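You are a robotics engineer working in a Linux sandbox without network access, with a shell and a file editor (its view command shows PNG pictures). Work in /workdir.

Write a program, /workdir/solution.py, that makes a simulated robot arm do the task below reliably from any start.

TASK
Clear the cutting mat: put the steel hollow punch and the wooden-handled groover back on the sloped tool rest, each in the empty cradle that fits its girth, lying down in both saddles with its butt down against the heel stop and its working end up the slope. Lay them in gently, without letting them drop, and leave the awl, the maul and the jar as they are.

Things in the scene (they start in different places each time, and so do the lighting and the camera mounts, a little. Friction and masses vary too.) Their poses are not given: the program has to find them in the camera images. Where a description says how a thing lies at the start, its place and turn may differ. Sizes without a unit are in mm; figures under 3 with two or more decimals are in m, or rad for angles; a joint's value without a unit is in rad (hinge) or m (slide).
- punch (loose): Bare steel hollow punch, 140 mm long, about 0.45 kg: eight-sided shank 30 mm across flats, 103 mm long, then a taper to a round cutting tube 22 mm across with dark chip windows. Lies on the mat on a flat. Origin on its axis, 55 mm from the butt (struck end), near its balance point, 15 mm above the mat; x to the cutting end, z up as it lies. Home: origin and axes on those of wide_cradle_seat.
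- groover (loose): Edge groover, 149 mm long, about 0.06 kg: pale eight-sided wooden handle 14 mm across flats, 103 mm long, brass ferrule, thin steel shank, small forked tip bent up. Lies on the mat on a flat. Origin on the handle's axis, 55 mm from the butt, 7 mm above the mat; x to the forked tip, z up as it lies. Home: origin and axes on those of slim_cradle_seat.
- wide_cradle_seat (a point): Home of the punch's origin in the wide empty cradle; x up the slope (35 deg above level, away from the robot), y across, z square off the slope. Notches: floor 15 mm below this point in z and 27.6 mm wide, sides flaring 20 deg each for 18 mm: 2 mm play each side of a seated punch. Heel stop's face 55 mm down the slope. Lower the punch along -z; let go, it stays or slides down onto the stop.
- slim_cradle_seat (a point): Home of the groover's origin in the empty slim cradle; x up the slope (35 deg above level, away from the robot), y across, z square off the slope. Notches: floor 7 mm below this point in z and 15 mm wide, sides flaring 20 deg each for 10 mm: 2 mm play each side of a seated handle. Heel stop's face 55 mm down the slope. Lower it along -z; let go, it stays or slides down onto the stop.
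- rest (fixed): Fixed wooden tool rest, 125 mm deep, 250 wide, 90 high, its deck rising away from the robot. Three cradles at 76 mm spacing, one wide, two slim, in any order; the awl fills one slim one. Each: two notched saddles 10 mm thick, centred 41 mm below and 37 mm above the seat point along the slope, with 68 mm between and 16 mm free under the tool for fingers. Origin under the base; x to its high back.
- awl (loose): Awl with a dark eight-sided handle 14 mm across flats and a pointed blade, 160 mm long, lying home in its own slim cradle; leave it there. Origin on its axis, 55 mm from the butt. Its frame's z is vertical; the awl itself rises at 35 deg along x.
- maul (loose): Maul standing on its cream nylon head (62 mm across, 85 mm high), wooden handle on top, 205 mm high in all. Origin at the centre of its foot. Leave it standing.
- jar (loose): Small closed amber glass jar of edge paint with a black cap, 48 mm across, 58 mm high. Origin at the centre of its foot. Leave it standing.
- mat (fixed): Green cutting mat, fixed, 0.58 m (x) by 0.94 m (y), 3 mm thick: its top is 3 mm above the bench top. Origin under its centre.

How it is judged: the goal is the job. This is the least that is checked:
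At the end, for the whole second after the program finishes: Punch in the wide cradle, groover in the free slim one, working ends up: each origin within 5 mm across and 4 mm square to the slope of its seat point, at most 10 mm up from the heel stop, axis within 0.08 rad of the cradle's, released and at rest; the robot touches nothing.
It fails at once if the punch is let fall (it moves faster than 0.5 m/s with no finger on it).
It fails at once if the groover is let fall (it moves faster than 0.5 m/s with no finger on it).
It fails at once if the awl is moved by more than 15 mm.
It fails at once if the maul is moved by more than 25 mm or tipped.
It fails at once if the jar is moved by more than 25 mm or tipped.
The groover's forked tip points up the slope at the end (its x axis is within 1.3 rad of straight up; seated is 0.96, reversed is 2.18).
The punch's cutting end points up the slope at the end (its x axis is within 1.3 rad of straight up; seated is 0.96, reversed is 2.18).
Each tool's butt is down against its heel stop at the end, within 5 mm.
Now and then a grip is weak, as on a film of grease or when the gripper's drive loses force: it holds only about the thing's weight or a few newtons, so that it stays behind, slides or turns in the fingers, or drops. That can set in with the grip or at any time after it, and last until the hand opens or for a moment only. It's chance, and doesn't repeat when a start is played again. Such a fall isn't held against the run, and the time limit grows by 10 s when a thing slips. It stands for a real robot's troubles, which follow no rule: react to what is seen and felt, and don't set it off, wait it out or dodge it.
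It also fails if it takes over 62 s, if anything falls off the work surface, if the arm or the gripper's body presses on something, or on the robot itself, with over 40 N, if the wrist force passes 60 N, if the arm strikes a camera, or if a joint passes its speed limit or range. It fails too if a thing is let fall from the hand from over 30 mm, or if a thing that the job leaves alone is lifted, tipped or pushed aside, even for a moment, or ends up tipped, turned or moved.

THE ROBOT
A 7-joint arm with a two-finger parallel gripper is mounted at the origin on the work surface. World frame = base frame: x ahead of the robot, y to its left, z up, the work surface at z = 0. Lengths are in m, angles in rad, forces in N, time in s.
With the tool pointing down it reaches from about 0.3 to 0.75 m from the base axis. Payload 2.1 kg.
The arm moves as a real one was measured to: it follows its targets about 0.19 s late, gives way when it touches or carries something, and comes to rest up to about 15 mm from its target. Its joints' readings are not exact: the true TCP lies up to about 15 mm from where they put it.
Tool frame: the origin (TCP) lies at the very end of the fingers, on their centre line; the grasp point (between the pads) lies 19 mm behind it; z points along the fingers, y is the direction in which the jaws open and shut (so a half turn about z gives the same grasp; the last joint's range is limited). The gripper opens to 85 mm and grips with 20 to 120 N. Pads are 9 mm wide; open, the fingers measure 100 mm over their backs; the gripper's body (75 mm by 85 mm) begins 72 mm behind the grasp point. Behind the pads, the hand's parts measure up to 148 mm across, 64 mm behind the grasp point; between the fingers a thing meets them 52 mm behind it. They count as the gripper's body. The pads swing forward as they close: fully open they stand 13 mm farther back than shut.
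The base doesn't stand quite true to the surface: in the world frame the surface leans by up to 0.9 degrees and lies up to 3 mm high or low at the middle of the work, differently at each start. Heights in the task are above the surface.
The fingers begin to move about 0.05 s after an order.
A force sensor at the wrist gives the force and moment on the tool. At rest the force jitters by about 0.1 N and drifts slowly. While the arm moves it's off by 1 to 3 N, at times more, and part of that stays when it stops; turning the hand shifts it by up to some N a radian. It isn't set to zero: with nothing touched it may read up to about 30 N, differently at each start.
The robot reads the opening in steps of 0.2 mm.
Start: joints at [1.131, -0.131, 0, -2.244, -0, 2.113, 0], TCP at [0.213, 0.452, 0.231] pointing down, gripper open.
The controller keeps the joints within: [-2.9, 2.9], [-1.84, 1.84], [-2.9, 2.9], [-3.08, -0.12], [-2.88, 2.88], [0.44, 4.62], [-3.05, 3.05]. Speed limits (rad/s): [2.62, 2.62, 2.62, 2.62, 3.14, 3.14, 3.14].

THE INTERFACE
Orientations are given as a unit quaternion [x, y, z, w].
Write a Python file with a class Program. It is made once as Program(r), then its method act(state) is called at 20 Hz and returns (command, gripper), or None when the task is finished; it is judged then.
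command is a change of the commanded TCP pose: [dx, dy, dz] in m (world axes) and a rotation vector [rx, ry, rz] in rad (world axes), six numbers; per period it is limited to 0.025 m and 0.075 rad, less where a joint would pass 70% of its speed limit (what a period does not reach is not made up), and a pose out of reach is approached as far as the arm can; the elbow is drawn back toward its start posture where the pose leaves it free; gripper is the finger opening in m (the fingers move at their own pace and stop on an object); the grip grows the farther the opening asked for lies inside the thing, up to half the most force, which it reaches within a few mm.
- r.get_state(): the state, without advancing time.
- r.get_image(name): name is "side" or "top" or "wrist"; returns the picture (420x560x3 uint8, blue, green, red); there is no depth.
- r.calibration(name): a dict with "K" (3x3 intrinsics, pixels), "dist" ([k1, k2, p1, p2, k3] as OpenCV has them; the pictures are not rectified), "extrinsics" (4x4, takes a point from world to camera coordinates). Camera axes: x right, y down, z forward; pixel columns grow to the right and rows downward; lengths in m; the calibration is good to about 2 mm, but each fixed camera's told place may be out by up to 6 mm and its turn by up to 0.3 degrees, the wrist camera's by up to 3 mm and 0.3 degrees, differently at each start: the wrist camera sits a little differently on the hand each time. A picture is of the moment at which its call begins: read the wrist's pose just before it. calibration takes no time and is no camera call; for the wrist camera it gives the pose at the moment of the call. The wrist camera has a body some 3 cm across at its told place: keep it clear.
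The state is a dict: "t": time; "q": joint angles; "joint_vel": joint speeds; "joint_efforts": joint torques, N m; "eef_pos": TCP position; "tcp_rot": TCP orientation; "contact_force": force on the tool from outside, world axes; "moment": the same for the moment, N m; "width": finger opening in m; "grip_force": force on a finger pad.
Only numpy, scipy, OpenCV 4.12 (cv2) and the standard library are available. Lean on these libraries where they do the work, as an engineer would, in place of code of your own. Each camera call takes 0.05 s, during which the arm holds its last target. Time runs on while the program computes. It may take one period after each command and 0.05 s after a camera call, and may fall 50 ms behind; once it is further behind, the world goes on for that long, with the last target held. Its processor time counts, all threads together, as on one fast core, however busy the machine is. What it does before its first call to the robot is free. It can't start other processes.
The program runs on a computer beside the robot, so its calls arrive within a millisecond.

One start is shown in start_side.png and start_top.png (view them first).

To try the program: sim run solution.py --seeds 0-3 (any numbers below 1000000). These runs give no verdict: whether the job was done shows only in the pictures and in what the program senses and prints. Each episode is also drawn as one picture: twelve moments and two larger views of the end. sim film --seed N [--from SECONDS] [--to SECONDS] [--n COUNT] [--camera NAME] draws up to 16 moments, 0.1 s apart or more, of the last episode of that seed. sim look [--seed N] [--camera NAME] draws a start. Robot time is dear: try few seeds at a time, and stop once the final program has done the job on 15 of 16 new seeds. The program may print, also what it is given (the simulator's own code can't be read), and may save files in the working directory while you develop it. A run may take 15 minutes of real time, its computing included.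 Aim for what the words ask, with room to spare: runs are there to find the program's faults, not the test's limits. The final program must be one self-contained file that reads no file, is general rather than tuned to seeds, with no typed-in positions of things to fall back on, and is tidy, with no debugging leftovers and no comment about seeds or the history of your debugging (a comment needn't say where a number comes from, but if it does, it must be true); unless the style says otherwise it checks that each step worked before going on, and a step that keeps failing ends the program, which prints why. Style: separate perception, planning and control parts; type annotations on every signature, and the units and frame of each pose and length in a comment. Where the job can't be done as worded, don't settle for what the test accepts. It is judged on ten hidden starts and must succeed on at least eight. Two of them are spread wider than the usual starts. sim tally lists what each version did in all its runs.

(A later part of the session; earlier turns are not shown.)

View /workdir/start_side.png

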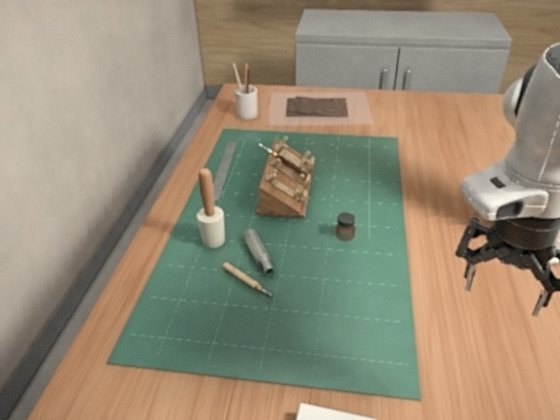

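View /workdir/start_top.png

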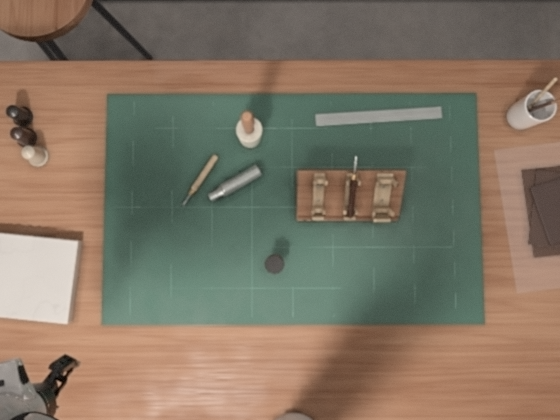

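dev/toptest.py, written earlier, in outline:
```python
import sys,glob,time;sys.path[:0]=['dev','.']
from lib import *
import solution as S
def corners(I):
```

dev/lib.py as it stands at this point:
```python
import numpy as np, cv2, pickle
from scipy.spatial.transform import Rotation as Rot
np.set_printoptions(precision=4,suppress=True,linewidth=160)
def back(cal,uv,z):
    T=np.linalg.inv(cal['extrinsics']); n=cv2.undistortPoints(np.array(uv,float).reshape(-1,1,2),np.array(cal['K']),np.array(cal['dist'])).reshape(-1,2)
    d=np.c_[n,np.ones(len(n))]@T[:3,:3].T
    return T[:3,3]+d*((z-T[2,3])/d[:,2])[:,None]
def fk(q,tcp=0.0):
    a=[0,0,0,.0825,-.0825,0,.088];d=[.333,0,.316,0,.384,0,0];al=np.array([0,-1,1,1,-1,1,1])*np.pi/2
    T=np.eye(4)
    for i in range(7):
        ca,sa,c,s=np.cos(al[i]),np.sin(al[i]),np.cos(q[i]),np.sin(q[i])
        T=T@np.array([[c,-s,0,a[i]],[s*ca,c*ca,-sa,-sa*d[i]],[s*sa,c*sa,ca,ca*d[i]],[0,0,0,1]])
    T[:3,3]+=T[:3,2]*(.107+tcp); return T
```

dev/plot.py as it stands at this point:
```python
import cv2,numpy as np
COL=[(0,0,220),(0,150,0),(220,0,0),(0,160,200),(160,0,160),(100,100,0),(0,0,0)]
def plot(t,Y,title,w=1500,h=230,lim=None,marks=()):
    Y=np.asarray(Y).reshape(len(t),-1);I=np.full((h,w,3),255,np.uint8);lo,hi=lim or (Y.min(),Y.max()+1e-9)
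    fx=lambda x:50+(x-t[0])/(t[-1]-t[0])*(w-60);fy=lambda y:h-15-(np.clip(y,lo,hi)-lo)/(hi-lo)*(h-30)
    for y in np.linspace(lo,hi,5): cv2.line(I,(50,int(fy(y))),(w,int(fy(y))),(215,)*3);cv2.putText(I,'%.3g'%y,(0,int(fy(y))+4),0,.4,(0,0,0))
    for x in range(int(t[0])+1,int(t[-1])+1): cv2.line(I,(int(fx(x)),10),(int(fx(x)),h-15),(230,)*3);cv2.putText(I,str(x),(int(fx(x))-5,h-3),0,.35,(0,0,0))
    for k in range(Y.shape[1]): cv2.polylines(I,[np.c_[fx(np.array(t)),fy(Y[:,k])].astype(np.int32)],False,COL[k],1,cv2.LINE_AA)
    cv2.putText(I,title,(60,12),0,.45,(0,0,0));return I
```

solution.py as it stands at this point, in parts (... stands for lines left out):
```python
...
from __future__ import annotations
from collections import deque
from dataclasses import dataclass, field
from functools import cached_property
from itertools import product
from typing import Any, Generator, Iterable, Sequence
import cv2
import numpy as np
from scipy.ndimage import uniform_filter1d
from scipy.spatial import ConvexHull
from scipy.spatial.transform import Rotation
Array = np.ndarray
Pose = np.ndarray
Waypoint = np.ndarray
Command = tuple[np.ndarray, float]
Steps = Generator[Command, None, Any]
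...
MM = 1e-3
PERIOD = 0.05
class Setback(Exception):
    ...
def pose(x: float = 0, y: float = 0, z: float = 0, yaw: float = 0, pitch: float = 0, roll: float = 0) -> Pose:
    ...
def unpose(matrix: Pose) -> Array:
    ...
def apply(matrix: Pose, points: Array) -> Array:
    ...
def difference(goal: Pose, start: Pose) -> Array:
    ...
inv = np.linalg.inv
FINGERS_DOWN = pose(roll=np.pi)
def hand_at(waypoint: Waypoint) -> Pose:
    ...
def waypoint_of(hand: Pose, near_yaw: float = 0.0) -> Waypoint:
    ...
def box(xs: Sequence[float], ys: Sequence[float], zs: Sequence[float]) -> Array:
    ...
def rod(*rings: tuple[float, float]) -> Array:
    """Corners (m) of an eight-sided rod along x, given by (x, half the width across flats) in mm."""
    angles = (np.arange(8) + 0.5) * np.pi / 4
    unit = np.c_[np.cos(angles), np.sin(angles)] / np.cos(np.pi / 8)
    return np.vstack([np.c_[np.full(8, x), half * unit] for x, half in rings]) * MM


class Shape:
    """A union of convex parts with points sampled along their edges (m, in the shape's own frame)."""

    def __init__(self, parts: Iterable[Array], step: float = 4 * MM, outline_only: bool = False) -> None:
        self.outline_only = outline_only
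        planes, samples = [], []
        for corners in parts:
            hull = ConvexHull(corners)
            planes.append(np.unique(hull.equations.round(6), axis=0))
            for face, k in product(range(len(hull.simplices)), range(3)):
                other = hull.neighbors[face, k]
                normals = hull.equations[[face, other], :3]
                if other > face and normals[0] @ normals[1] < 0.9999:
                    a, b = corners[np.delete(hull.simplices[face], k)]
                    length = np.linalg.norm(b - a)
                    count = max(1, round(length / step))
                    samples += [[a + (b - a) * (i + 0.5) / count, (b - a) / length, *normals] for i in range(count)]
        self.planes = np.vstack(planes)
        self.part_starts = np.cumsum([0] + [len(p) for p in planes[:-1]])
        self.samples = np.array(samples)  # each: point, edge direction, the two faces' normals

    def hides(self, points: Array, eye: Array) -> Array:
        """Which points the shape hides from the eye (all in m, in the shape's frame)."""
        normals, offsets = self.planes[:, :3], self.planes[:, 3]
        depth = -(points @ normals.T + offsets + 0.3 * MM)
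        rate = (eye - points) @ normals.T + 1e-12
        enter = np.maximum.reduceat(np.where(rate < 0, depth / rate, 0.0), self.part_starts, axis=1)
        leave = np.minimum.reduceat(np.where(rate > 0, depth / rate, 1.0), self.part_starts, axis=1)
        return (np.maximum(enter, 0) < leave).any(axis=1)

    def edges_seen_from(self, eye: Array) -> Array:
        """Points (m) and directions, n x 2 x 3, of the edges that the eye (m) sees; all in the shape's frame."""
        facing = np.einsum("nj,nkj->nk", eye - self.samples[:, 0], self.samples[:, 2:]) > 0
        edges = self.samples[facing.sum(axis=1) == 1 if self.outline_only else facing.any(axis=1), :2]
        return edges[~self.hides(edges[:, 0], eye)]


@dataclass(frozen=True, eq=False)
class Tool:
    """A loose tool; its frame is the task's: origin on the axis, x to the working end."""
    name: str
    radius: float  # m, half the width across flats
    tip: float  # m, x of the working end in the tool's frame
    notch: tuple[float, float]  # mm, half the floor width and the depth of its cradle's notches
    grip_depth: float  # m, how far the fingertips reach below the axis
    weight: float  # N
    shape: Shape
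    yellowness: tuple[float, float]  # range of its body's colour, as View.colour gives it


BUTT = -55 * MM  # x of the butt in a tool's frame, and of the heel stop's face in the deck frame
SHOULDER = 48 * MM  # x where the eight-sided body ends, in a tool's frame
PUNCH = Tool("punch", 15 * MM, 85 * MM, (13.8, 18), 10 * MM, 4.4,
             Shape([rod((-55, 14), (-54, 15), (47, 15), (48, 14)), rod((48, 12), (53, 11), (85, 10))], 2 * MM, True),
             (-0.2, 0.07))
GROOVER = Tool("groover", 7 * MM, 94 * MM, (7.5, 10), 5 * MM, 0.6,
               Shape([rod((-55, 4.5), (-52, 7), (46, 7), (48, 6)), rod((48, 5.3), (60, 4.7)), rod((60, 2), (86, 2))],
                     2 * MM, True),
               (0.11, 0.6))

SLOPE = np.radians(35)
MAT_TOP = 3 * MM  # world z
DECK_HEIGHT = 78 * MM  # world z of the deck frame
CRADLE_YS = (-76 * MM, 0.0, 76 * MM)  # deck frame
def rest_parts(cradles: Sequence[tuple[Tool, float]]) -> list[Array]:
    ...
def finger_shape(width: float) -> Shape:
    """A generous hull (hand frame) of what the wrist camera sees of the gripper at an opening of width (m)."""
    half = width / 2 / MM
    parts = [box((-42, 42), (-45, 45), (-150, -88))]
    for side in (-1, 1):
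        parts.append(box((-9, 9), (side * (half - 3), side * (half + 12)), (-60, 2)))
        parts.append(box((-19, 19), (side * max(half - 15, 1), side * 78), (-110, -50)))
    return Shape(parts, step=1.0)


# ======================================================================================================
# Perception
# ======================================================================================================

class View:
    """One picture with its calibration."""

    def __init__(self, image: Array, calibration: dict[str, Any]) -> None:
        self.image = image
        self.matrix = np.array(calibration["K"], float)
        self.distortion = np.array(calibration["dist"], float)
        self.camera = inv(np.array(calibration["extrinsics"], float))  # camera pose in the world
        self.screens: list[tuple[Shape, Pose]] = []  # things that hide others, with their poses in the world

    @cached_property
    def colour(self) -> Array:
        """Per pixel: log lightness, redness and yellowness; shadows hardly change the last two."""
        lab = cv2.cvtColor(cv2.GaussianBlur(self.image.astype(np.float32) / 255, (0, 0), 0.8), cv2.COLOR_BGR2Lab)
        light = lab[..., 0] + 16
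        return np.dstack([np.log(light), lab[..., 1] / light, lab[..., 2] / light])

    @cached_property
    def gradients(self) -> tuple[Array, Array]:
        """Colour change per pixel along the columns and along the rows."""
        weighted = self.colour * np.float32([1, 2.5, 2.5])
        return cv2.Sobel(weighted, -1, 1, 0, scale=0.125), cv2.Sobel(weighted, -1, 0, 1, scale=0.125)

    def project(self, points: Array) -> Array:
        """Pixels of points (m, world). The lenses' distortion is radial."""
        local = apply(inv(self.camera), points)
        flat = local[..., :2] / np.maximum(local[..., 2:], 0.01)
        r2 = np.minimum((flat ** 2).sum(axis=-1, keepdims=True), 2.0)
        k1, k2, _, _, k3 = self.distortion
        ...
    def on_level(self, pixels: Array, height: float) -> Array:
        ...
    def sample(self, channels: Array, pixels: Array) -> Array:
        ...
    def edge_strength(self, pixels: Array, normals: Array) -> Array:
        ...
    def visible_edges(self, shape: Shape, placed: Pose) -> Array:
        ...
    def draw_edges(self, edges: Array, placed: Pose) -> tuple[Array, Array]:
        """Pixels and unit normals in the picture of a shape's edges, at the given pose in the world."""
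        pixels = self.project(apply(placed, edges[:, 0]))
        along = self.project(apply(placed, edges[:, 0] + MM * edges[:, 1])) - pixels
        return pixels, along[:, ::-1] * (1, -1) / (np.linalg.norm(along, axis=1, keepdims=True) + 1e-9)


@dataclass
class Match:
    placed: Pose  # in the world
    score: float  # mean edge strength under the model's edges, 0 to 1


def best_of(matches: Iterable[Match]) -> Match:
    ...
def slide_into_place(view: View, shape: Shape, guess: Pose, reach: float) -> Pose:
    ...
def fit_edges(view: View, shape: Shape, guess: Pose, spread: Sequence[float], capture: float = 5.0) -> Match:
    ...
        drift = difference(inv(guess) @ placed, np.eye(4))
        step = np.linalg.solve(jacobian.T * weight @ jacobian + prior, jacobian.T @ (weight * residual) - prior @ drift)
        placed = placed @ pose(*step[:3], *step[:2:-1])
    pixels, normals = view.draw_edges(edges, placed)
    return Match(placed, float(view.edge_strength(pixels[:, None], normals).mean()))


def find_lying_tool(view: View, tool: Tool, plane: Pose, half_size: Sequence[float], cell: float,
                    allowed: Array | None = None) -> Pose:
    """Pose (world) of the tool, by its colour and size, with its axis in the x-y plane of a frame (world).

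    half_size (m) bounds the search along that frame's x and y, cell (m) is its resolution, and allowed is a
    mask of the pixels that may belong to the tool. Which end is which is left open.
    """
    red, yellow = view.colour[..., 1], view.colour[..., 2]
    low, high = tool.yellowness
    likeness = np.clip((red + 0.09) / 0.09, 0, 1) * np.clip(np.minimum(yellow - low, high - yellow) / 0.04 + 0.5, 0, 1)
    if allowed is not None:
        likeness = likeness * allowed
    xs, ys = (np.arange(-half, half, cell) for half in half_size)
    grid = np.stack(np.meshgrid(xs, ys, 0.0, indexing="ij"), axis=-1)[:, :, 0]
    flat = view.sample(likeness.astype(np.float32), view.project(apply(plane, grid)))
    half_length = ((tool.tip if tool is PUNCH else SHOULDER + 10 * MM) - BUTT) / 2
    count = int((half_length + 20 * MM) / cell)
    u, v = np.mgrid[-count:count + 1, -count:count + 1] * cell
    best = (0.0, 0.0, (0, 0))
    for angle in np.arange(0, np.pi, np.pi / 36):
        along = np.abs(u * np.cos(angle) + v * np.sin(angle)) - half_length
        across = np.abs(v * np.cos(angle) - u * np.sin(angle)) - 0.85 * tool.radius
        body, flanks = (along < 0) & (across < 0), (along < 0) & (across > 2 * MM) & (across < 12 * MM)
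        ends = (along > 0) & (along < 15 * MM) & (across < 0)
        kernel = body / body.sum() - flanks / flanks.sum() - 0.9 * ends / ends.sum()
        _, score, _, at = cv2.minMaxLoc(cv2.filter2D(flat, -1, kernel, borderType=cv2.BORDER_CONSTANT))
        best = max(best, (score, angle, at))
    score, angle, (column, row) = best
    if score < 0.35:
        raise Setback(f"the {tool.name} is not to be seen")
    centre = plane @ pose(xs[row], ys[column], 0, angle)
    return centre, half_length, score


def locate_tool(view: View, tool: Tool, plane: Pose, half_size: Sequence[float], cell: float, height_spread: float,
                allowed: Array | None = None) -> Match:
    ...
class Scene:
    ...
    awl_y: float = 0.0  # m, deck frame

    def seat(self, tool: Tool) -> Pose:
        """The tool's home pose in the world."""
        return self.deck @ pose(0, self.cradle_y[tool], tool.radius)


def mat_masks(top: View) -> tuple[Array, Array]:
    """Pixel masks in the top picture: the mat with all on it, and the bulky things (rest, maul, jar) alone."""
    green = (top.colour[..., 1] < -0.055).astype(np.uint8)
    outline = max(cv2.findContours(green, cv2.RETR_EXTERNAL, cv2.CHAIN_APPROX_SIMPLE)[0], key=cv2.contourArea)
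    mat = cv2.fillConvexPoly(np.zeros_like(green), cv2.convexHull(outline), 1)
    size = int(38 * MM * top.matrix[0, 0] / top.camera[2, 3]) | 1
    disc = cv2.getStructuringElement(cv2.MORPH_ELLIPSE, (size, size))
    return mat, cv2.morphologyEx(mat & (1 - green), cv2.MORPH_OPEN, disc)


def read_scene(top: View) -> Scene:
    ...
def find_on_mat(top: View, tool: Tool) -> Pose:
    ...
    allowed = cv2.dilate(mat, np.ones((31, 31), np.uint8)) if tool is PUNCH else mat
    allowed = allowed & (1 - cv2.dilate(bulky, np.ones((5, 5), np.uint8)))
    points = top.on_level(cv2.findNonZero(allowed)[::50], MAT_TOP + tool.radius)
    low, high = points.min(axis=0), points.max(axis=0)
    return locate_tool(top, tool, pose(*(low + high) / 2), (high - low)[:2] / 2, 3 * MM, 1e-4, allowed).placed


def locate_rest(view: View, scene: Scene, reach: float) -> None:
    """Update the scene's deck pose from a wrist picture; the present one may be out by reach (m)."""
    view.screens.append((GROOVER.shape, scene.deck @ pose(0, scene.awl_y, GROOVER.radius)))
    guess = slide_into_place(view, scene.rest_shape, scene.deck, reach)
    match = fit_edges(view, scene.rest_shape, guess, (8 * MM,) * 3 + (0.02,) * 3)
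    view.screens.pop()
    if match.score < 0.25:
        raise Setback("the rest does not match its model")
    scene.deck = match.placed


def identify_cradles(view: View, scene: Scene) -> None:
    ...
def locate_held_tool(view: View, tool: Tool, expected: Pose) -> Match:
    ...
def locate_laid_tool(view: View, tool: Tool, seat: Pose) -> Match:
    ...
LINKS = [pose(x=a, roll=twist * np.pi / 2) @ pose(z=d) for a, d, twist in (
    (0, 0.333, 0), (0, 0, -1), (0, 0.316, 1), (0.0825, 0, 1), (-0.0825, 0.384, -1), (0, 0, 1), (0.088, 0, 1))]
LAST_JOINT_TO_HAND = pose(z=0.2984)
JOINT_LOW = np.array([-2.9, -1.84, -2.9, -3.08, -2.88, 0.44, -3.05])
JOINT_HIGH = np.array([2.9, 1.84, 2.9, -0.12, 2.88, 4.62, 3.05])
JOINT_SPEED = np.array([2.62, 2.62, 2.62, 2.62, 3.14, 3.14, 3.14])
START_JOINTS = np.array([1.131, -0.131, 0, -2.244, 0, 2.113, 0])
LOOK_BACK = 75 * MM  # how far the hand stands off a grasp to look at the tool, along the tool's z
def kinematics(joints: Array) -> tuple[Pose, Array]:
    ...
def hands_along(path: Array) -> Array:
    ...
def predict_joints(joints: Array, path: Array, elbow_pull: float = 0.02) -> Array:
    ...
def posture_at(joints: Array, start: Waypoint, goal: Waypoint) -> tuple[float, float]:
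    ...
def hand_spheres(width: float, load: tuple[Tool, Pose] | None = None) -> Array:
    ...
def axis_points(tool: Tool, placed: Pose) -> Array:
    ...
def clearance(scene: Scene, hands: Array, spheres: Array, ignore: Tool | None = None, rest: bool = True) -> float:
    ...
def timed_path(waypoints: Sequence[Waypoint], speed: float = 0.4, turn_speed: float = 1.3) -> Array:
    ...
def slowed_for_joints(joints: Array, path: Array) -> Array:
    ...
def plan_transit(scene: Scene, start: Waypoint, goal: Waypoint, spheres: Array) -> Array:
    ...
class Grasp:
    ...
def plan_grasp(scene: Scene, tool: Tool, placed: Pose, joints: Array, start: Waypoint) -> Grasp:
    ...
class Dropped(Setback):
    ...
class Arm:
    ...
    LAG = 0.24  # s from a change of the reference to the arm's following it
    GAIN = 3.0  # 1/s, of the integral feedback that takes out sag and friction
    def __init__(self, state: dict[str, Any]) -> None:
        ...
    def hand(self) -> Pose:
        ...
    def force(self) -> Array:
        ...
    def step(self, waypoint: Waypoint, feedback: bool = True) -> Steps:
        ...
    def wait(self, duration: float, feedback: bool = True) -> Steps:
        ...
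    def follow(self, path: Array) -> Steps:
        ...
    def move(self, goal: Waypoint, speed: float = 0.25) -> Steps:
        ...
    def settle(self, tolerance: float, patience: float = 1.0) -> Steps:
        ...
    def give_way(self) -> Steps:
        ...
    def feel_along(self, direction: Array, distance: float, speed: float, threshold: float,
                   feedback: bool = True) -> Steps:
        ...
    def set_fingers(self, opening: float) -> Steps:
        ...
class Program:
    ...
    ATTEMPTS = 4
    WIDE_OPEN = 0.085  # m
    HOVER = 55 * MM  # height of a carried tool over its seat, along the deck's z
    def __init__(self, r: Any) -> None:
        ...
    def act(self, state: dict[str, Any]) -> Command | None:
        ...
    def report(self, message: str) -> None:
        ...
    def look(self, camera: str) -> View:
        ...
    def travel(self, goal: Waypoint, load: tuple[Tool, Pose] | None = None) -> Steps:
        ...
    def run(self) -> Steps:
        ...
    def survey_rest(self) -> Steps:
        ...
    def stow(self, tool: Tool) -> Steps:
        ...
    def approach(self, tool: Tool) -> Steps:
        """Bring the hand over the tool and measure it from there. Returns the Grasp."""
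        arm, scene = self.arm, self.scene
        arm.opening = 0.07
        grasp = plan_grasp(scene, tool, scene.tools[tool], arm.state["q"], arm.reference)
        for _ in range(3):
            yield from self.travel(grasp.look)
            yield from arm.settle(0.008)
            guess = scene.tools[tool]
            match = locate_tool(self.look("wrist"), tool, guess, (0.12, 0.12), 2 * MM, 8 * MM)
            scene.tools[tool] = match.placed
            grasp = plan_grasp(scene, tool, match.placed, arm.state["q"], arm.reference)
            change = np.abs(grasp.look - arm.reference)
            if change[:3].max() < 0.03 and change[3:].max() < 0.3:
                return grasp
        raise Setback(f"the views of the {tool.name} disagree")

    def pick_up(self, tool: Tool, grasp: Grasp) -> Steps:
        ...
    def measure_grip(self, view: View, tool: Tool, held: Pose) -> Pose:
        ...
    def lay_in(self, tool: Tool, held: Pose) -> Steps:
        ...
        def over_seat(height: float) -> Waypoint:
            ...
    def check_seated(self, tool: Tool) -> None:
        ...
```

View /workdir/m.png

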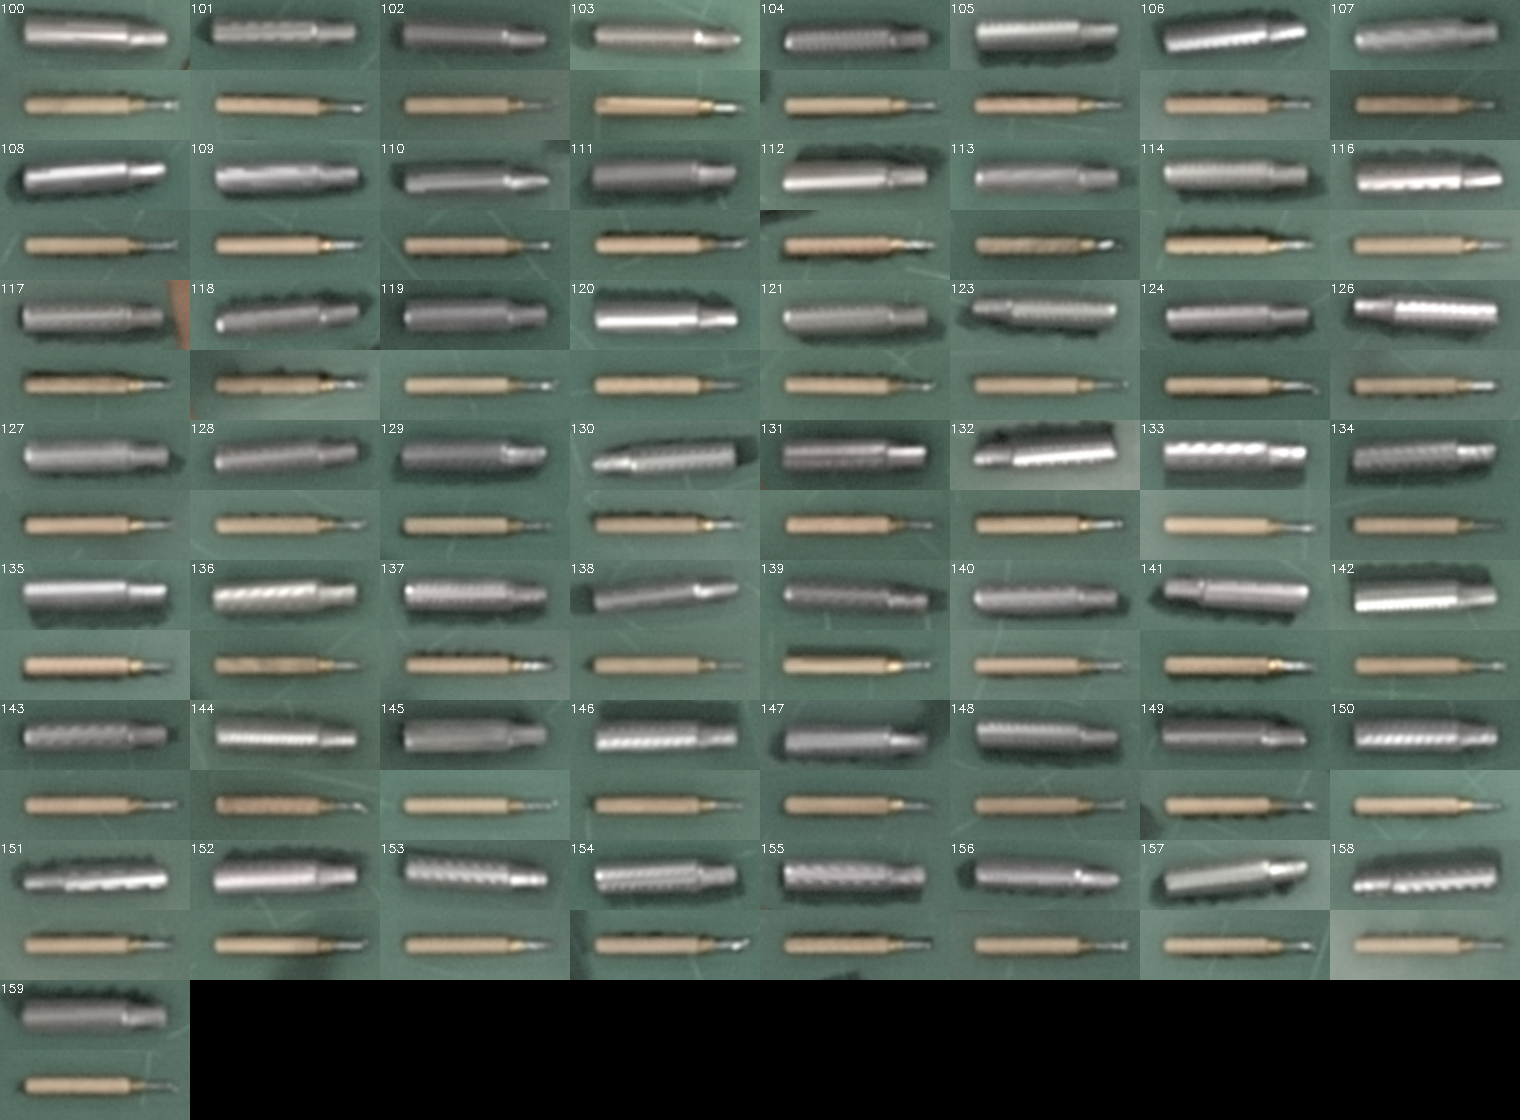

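```bash
cd /workdir; python3 -c "
import sys;sys.path[:0]=['dev','.']
from toptest import *
rows=[]
for s in (101,115,122,125,132,149,158,110):
    v=load(f'data/tops/top_{s}.png');g=lambda m:cv2.cvtColor(np.clip(m,0,255).astype(np.uint8),cv2.COLOR_GRAY2BGR)
    rows.append(np.hstack([v.image[70:350,80:510],g(v.colour[...,1]*700+128)[70:350,80:510]]))
cv2.imwrite('m.png',np.vstack([np.hstack(rows[i:i+2]) for i in range(0,8,2)]))"
```

View /workdir/m.png

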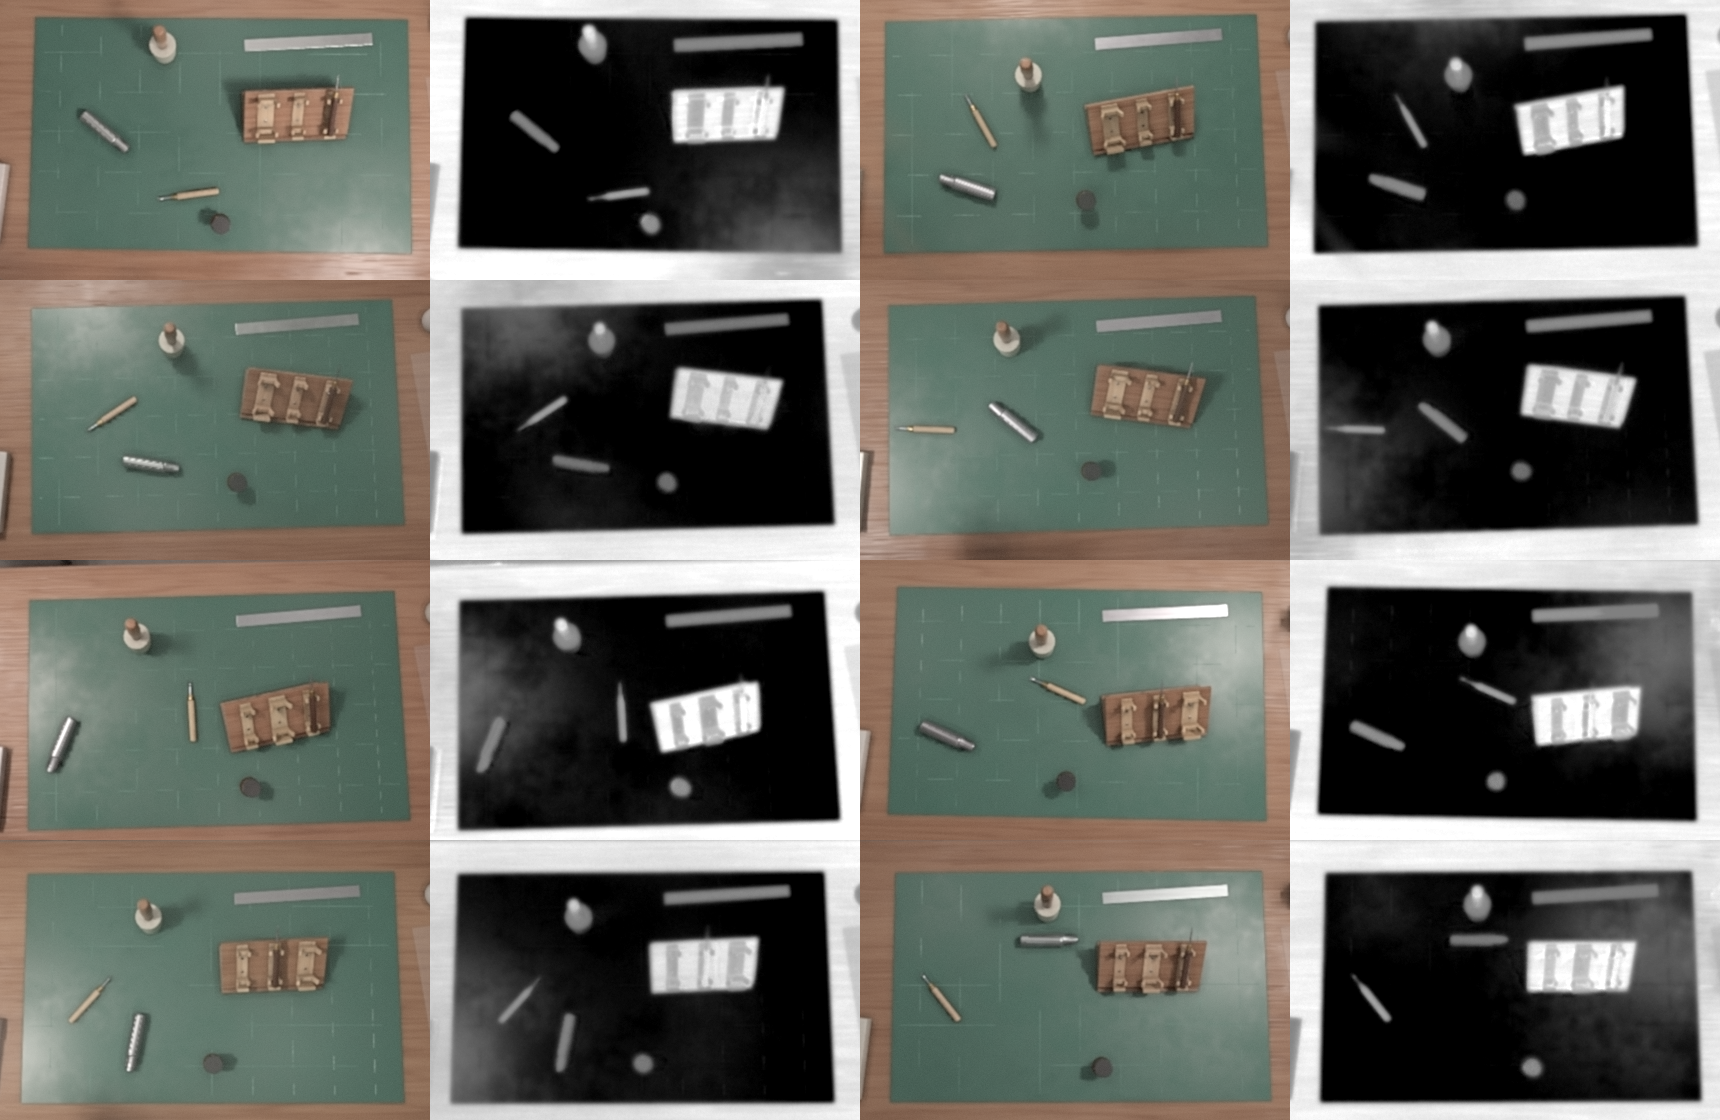

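```bash
cd /workdir; cat > dev/ed1.py <<'E'
s=open('solution.py').read()
def cut(a,b,new):
    global s
    i=s.index(a);j=s.index(b,i);s=s[:i]+new+s[j:]
s=s.replace('''    @cached_property
    def gradients(''','''    @cached_property
    def foreground(self) -> Array:
        """Per pixel: 0 where it is as green as the mat, 1 where it is not green at all."""
        return np.clip((self.colour[..., 1] + 0.11) / 0.11, 0, 1)

    @cached_property
    def gradients(''')
cut('def find_lying_tool','@dataclass\nclass Scene','''def plane_grid(xs: Array, ys: Array) -> Array:
    """Points (m), len(xs) x len(ys) x 3, in a frame's x-y plane."""
    return np.stack(np.meshgrid(xs, ys, 0.0, indexing="ij"), axis=-1)[:, :, 0]


def find_bar(flat: Array, cell: float, half_length: float, half_width: float) -> tuple[float, int, int, float]:
    """Score, row, column and angle (rad) of the best bright bar of a size (m) in a map with cells of cell (m)."""
    count = int((half_length + 20 * MM) / cell)
    u, v = np.mgrid[-count:count + 1, -count:count + 1] * cell

    def best_at(angle: float) -> tuple[float, int, int, float]:
        along = np.abs(u * np.cos(angle) + v * np.sin(angle)) - half_length
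        across = np.abs(v * np.cos(angle) - u * np.sin(angle)) - half_width
        body = (along < 0) * np.clip(0.5 - across / cell, 0, 1)
        flanks = (along < 0) * np.clip(0.5 + across / cell, 0, 1) * (across < 12 * MM)
        ends = (along > 0) & (along < 15 * MM) & (across < 0)
        kernel = body / body.sum() - flanks / flanks.sum() - 0.9 * ends / ends.sum()
        _, score, _, (column, row) = cv2.minMaxLoc(cv2.filter2D(flat, -1, kernel, borderType=cv2.BORDER_CONSTANT))
        return score, row, column, angle

    rough = max(map(best_at, np.arange(0, np.pi, np.pi / 24)))[3]
    return max(map(best_at, rough + np.linspace(-0.06, 0.06, 7)))


def step_at_shoulder(view: View, placed: Pose) -> float:
    """How much the look of a tool at a pose (world) changes where its shoulder should be."""
    ys = np.linspace(-13, 13, 14) * MM
    body, neck = (view.sample(view.colour, view.project(apply(placed, plane_grid(SHOULDER + xs * MM, ys))))
                  for xs in (np.linspace(-22, -10, 7), np.linspace(0, 24, 13)))
    return float(np.abs(neck - body.mean(axis=0)).mean())


def locate_lying_tool(view: View, tool: Tool, plane: Pose, half_size: Sequence[float], cell: float,
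                      allowed: Array | float = 1.0) -> Pose:
    """Pose (world) of the tool, found by its colour and size, with its axis in the x-y plane of a frame (world).

    half_size (m) bounds the search along that frame's x and y, cell (m) is its resolution, and allowed is a
    mask of the pixels that may belong to the tool.
    """
    low, high = tool.yellowness
    yellow = view.colour[..., 2]
    likeness = view.foreground * allowed * np.clip(np.minimum(yellow - low, high - yellow) / 0.04 + 0.5, 0, 1)
    xs, ys = (np.arange(-half, half, cell) for half in half_size)
    flat = view.sample(likeness.astype(np.float32), view.project(apply(plane, plane_grid(xs, ys))))
    half_length = (tool.body_end - BUTT) / 2
    score, row, column, angle = find_bar(flat, cell, half_length, 0.9 * tool.radius)
    if score < 0.3:
        raise Setback(f"the {tool.name} is not to be seen")
    both_ways = [plane @ pose(xs[row], ys[column], 0, angle + turn) @ pose(x=-BUTT - half_length) for turn in (0, np.pi)]
    return max(both_ways, key=lambda placed: step_at_shoulder(view, placed))


''')
cut('def mat_masks','def locate_rest','''def disc(radius: float) -> Array:
    """A round kernel; the radius is in pixels."""
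    return cv2.getStructuringElement(cv2.MORPH_ELLIPSE, (2 * round(radius) + 1,) * 2)


def largest_region(mask: Array) -> Array:
    """The convex hull, as a mask, of a mask's largest region."""
    outlines = cv2.findContours(mask, cv2.RETR_EXTERNAL, cv2.CHAIN_APPROX_SIMPLE)[0]
    if not outlines:
        raise Setback("the mat and the rest are not to be seen")
    return cv2.fillConvexPoly(np.zeros_like(mask), cv2.convexHull(max(outlines, key=cv2.contourArea)), 1)


def mat_and_rest(top: View) -> tuple[Array, Array]:
    """Masks in the top picture of the mat, with all that is on it, and of the rest."""
    red = top.colour[..., 1]
    mat = largest_region(cv2.morphologyEx((red < -0.02).astype(np.uint8), cv2.MORPH_OPEN, disc(3)))
    return mat, largest_region(cv2.morphologyEx(mat & (red > 0.03), cv2.MORPH_OPEN, disc(9)))


def find_round_thing(top: View, free: Array, radius: float, height: float) -> Array:
    """Centre (m, world) of a thing of a radius (m), at a height (m), within a mask; takes it out of the mask."""
    size = radius * top.matrix[0, 0] / (top.camera[2, 3] - height)
    distance = np.hypot(*np.mgrid[-25:26, -25:26])
    inside, ring = distance < size, (distance > size + 2) & (distance < size + 6)
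    scores = cv2.filter2D(top.foreground, -1, inside / inside.sum() - ring / ring.sum())
    _, score, _, centre = cv2.minMaxLoc(scores, free)
    if score < 0.3:
        raise Setback("the maul or the jar is not to be seen")
    cv2.circle(free, centre, round(size + 4), 0, cv2.FILLED)
    return top.on_level(centre, height)[0]


def read_scene(top: View) -> Scene:
    """Rough places of the rest, the maul and the jar from the top camera."""
    mat, rest = mat_and_rest(top)
    points = top.on_level(cv2.findNonZero(rest), 0.05)
    (x, y), (first, second), degrees = cv2.minAreaRect(points[:, :2].astype(np.float32))
    yaw = (np.radians(degrees) + (np.pi / 2 if first > second else 0) + np.pi / 2) % np.pi - np.pi / 2
    free = mat & (1 - cv2.dilate(rest, disc(4)))
    return Scene(pose(x, y, DECK_HEIGHT, yaw) @ pose(x=-5 * MM, pitch=-SLOPE),
                 maul=find_round_thing(top, free, 0.033, 0.055), jar=find_round_thing(top, free, 0.022, 0.045))


def find_on_mat(top: View, tool: Tool) -> Pose:
    """Rough pose (world) of a tool lying on the mat, from the top camera."""
    mat, rest = mat_and_rest(top)
    allowed = cv2.dilate(mat, disc(15 if tool is PUNCH else 0)) & (1 - cv2.dilate(rest, disc(2)))
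    points = top.on_level(cv2.findNonZero(allowed)[::50], MAT_TOP + tool.radius)
    low, high = points.min(axis=0), points.max(axis=0)
    return locate_lying_tool(top, tool, pose(*(low + high) / 2), (high - low)[:2] / 2, 3 * MM, allowed)


def locate_from_above(view: View, tool: Tool, guess: Pose) -> Pose:
    """Pose (world) of a lying tool in a wrist picture, near a guessed pose (world)."""
    found = locate_lying_tool(view, tool, guess, (0.13, 0.12), 1.5 * MM)
    return fit_edges(view, tool.shape, found, (4 * MM, 1.5 * MM, 8 * MM, 1e-4, 0.005, 0.02), capture=6).placed


''')
s=s.replace('''    notch: tuple''','''    body_end: float  # m, x in the tool's frame up to which it has its body's colour
    notch: tuple''').replace("85 * MM, (13.8","85 * MM, 85 * MM, (13.8").replace("94 * MM, (7.5","94 * MM, 58 * MM, (7.5")
s=s.replace('''            guess = scene.tools[tool]
            match = locate_tool(self.look("wrist"), tool, guess, (0.12, 0.12), 2 * MM, 8 * MM)
            scene.tools[tool] = match.placed
            grasp = plan_grasp(scene, tool, match.placed,''','''            scene.tools[tool] = locate_from_above(self.look("wrist"), tool, scene.tools[tool])
            grasp = plan_grasp(scene, tool, scene.tools[tool],''')
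open('solution.py','w').write(s)
E
python3 dev/ed1.py; sed -i 's/S.mat_masks/S.mat_and_rest/' dev/toptest.py; python3 dev/toptest.py | cut -c1-80
cat > dev/dbg.py <<'E'
import sys,os,pickle,time;sys.path[:0]=['/workdir']
import numpy as np
import solution as S
np.set_printoptions(precision=4,suppress=True,linewidth=160)
FITS=[];_fit=S.fit_edges
def fit(view,shape,guess,spread,capture=5.):
    m=_fit(view,shape,guess,spread,capture);FITS.append((view.index,shape,guess,m,list(view.screens)));return m
S.fit_edges=fit
class Program(S.Program):
    def __init__(s,r):
        s.log=[];s.views=[];s.msgs=[];FITS.clear();super().__init__(r)
    def look(s,c):
        v=super().look(c);v.index=len(s.views);s.views.append((c,s.arm.state,v.image,dict(K=v.matrix,dist=v.distortion,extrinsics=np.linalg.inv(v.camera))));return v
    def act(s,st):
        try: o=super().act(st)
        except Exception: s.dump();raise
        s.log.append((st,s.arm.reference.copy(),o))
        if o is None: s.dump()
        return o
    def dump(s):
        os.makedirs('/workdir/data/runs',exist_ok=True);n=len(os.listdir('/workdir/data/runs'))
        pickle.dump((s.log,s.views,FITS,getattr(s,'scene',None)),open(f'/workdir/data/runs/{n}.pkl','wb'));print('saved',n)
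E
cat > dev/show.py <<'E'
import sys;sys.path[:0]=['dev','.']
from lib import *;from plot import *
import solution as S
n=sys.argv[1];log,views,fits,scene=pickle.load(open(f'data/runs/{n}.pkl','rb'))
ims=[];sel=list(map(int,sys.argv[2:]));k=2 if sel else 1
for i,(c,st,I,cal) in enumerate(views):
    if c!='wrist' or (sel and i not in sel): continue
    v=S.View(I,cal);J=cv2.resize(I,None,fx=k,fy=k,interpolation=cv2.INTER_CUBIC);best={}
    for f in fits:
        if f[0]==i:
            key=(f[1].outline_only,len(f[1].samples) if f[1].outline_only else 0)
            if key not in best or f[3].score>best[key][3].score or len(best[key][1].part_starts)<len(f[1].part_starts): best[key]=f
    txt=f'{i} t={st["t"]:.1f}'
    for key,f in best.items():
        v.screens=f[4];p,_=v.draw_edges(v.visible_edges(f[1],f[3].placed),f[3].placed);txt+=' %.2f'%f[3].score
        for x,y in (p+.5)*k-.5: cv2.circle(J,(round(x),round(y)),k-1,(0,0,255) if key[0] else (255,0,0),-1)
    cv2.putText(J,txt,(5,15),0,.5,(0,255,255));ims.append(J)
w=2 if sel else 3
while len(ims)%w: ims.append(ims[0]*0)
if ims: cv2.imwrite('m.png',np.vstack([np.hstack(ims[i:i+w]) for i in range(0,len(ims),w)]))
t=np.array([l[0]['t'] for l in log]);m=np.array([l[0]['eef_pos'] for l in log]);c=np.array([l[1] for l in log]);F=np.array([l[0]['contact_force'] for l in log])
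cd=np.array([np.interp(t-.24,t,c[:,i]) for i in range(3)]).T
cv2.imwrite('p.png',np.vstack([plot(t,c[:,:3],'ref',1800),plot(t,(m-cd)*1e3,'err',1800,lim=(-8,8)),plot(t,F-F[0],'F',1800),plot(t,[l[0]['q'] for l in log],'q',1800),plot(t,[(l[0]['width']*1e3,l[0]['grip_force']) for l in log],'w',1800)]))
E
```

View /workdir/m.png

```text
100 0.26 [ 0.5998 -0.1638 -0.2349] [0.7342 0.095 ] [0.3715 0.0093] [0.6028 0.233
101 0.25 [ 0.6095 -0.1813  0.047 ] [0.7767 0.1409] [0.3534 0.0008] [ 0.5825  0.3
102 0.25 [ 0.5383 -0.1631 -0.0965] [0.7624 0.2309] [ 0.3771 -0.0125] [ 0.3908  0
103 0.25 [ 0.5547 -0.1925  0.1493] [0.7341 0.0817] [0.3875 0.009 ] [0.5129 0.065
104 0.25 [ 0.602  -0.1537 -0.1897] [0.7934 0.1888] [0.3868 0.0231] [0.491  0.287
105 0.26 [ 0.5811 -0.1353  0.0072] [0.7782 0.1171] [0.4045 0.0148] [0.5886 0.243
106 0.26 [ 0.6141 -0.2069 -0.0319] [0.7515 0.2089] [0.4351 0.0776] [0.5816 0.045
107 0.25 [ 0.5833 -0.1743  0.1071] [0.7383 0.1112] [ 0.3678 -0.0144] [ 0.5185  0
108 0.25 [ 0.6019 -0.1591 -0.0865] [0.7458 0.148 ] [0.3443 0.0177] [0.5519 0.338
109 0.26 [ 0.5753 -0.1422 -0.1012] [0.7763 0.1228] [ 0.3478 -0.02  ] [0.4926 0.1
110 0.25 [ 0.6073 -0.1725 -0.0086] [0.769  0.0788] [ 0.3707 -0.0498] [ 0.6849  0
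111 0.26 [ 0.5401 -0.198   0.0963] [0.7397 0.0778] [ 0.3574 -0.0119] [ 0.5975  0
112 0.26 [ 0.5338 -0.1419 -0.2452] [0.7564 0.1507] [ 0.3861 -0.0363] [ 0.622   0
113 0.26 [ 0.5322 -0.1999  0.0471] [0.7679 0.0599] [0.3482 0.0669] [0.4424 0.403
114 0.26 [ 0.5888 -0.2004  0.0933] [0.7675 0.07  ] [ 0.3861 -0.0074] [ 0.5782  0
115 0.26 [ 0.5859 -0.1648  0.1572] [0.7121 0.1064] [ 0.7838 -0.0798] [0.4393 0.2
116 0.26 [ 0.544  -0.1446  0.2399] [0.7798 0.169 ] [0.3901 0.0032] [0.4652 0.095
117 0.25 [ 0.6037 -0.1975 -0.0739] [0.7571 0.1234] [0.3847 0.032 ] [0.4242 0.370
118 0.25 [ 0.6091 -0.1374 -0.1477] [0.7933 0.1798] [ 0.4342 -0.0213] [ 0.6732  0
119 0.25 [ 0.6114 -0.1516 -0.1788] [0.7095 0.1392] [0.3341 0.0623] [0.475  0.299
120 0.26 [ 0.6016 -0.2078  0.0666] [0.7242 0.1713] [ 0.376  -0.0185] [0.5388 0.1
121 0.25 [ 0.5781 -0.1862  0.0371] [0.748  0.1424] [ 0.3675 -0.0467] [0.6314 0.2
122 0.26 [ 0.6001 -0.1958 -0.1409] [0.764  0.1061] [ 0.4029 -0.0466] [ 0.4561  0
123 0.26 [ 0.5841 -0.2065 -0.1734] [0.7772 0.1476] [ 0.3533 -0.0342] [ 0.6019  0
124 0.25 [ 0.5963 -0.1469  0.1312] [0.732  0.2326] [0.3758 0.0613] [0.5583 0.066
125 0.25 [ 0.6015 -0.1701 -0.1638] [0.7575 0.1681] [ 0.4282 -0.028 ] [0.5472 0.1
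126 0.26 [ 0.5273 -0.1378  0.2304] [0.765  0.1318] [0.3964 0.0263] [ 0.4613  0.3
127 0.26 [ 0.5307 -0.1973  0.1954] [0.7379 0.0707] [ 0.3807 -0.0427] [0.5896 0.2
128 0.26 [ 0.5852 -0.1712 -0.051 ] [0.8006 0.1815] [ 0.4124 -0.0517] [0.576  0.2
129 0.26 [ 0.5635 -0.1931  0.1879] [0.7605 0.0968] [0.3727 0.0105] [ 0.5866  0.3
130 0.26 [ 0.564  -0.2057 -0.0453] [0.7178 0.1532] [ 0.3586 -0.0113] [0.4292 0.1
131 0.26 [ 0.583  -0.1619 -0.1849] [0.7357 0.1464] [0.3755 0.0119] [ 0.5019  0.3
132 0.25 [ 0.5372 -0.15    0.1841] [0.7512 0.1918] [ 0.3752 -0.0737] [0.505  0.3
133 0.25 [ 0.6132 -0.173   0.0423] [0.7862 0.0835] [ 0.4133 -0.0036] [ 0.5585  0
134 0.25 [ 0.6104 -0.1734  0.1274] [0.7988 0.1284] [ 0.4339 -0.0009] [ 0.378   0
135 0.25 [ 0.5741 -0.1933  0.2453] [0.7983 0.1877] [ 0.3586 -0.0797] [ 0.6406  0
136 0.24 [ 0.5379 -0.2042 -0.0658] [0.7969 0.1454] [ 0.3886 -0.0453] [ 0.6673  0
137 0.25 [ 0.5997 -0.1908  0.0681] [0.7285 0.1443] [ 0.3598 -0.0608] [0.4651 0.2
138 0.24 [ 0.5766 -0.1525  0.2047] [0.7478 0.0655] [ 0.3315 -0.0276] [0.5054 0.2
139 0.24 [ 0.5596 -0.1617 -0.2223] [0.7476 0.1522] [ 0.4385 -0.0273] [ 0.4548  0
140 0.25 [ 0.5834 -0.161  -0.158 ] [0.7674 0.2136] [0.398  0.0009] [0.5481 0.291
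141 0.26 [ 0.5898 -0.1304 -0.159 ] [0.7882 0.1272] [ 0.407  -0.0353] [ 0.4846  0
142 0.26 [ 0.529  -0.2051  0.208 ] [0.7578 0.1018] [ 0.3773 -0.0603] [0.6256 0.3
143 0.25 [ 0.5607 -0.1331  0.0714] [0.7414 0.1338] [ 0.3619 -0.0428] [0.4782 0.3
144 0.26 [ 0.5957 -0.2059 -0.2018] [0.7561 0.1657] [0.3881 0.0039] [0.6034 0.173
145 0.25 [ 0.5798 -0.1891 -0.1519] [0.772  0.1499] [0.3623 0.019 ] [0.5021 0.344
146 0.26 [ 0.5957 -0.1812 -0.0795] [0.7453 0.1239] [0.3523 0.0145] [ 0.4951  0.1
147 0.26 [ 0.6127 -0.1481  0.0235] [0.7179 0.1075] [ 0.3788 -0.0004] [ 0.6231  0
148 0.25 [ 0.582  -0.1669  0.0854] [0.778  0.2148] [ 0.3901 -0.0261] [0.528  0.0
149 0.25 [ 0.5323 -0.1892  0.0949] [0.7171 0.094 ] [0.375  0.0317] [ 0.485   0.3
150 0.25 [ 0.5245 -0.1374 -0.0826] [0.7827 0.1756] [ 0.4002 -0.012 ] [0.62   0.2
151 0.25 [ 0.5697 -0.1832  0.0621] [0.7883 0.09  ] [0.3595 0.0714] [ 0.6711  0.2
152 0.25 [ 0.5446 -0.1899  0.0181] [0.7307 0.1124] [ 0.3886 -0.0633] [ 0.5535  0
153 0.25 [ 0.6086 -0.1683  0.1753] [0.7506 0.1356] [ 0.4242 -0.0292] [0.4776 0.2
154 0.25 [ 0.5788 -0.1568 -0.1583] [0.7292 0.1621] [0.4103 0.0285] [0.4027 0.392
155 0.25 [ 0.5521 -0.1428  0.0635] [0.751  0.0798] [0.3778 0.01  ] [0.5766 0.336
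156 0.25 [ 0.5377 -0.2079 -0.2105] [0.7156 0.0921] [ 0.3362 -0.0173] [ 0.4389  0
157 0.25 [ 0.5478 -0.1414 -0.1643] [0.7749 0.1627] [ 0.4251 -0.0425] [0.6003 0.3
158 0.25 [ 0.6132 -0.1513  0.0325] [0.7418 0.1559] [ 0.383  -0.0023] [0.4475 0.1
159 0.25 [ 0.5967 -0.1629 -0.1083] [0.7192 0.1205] [0.3914 0.0313] [ 0.6113  0.3
```

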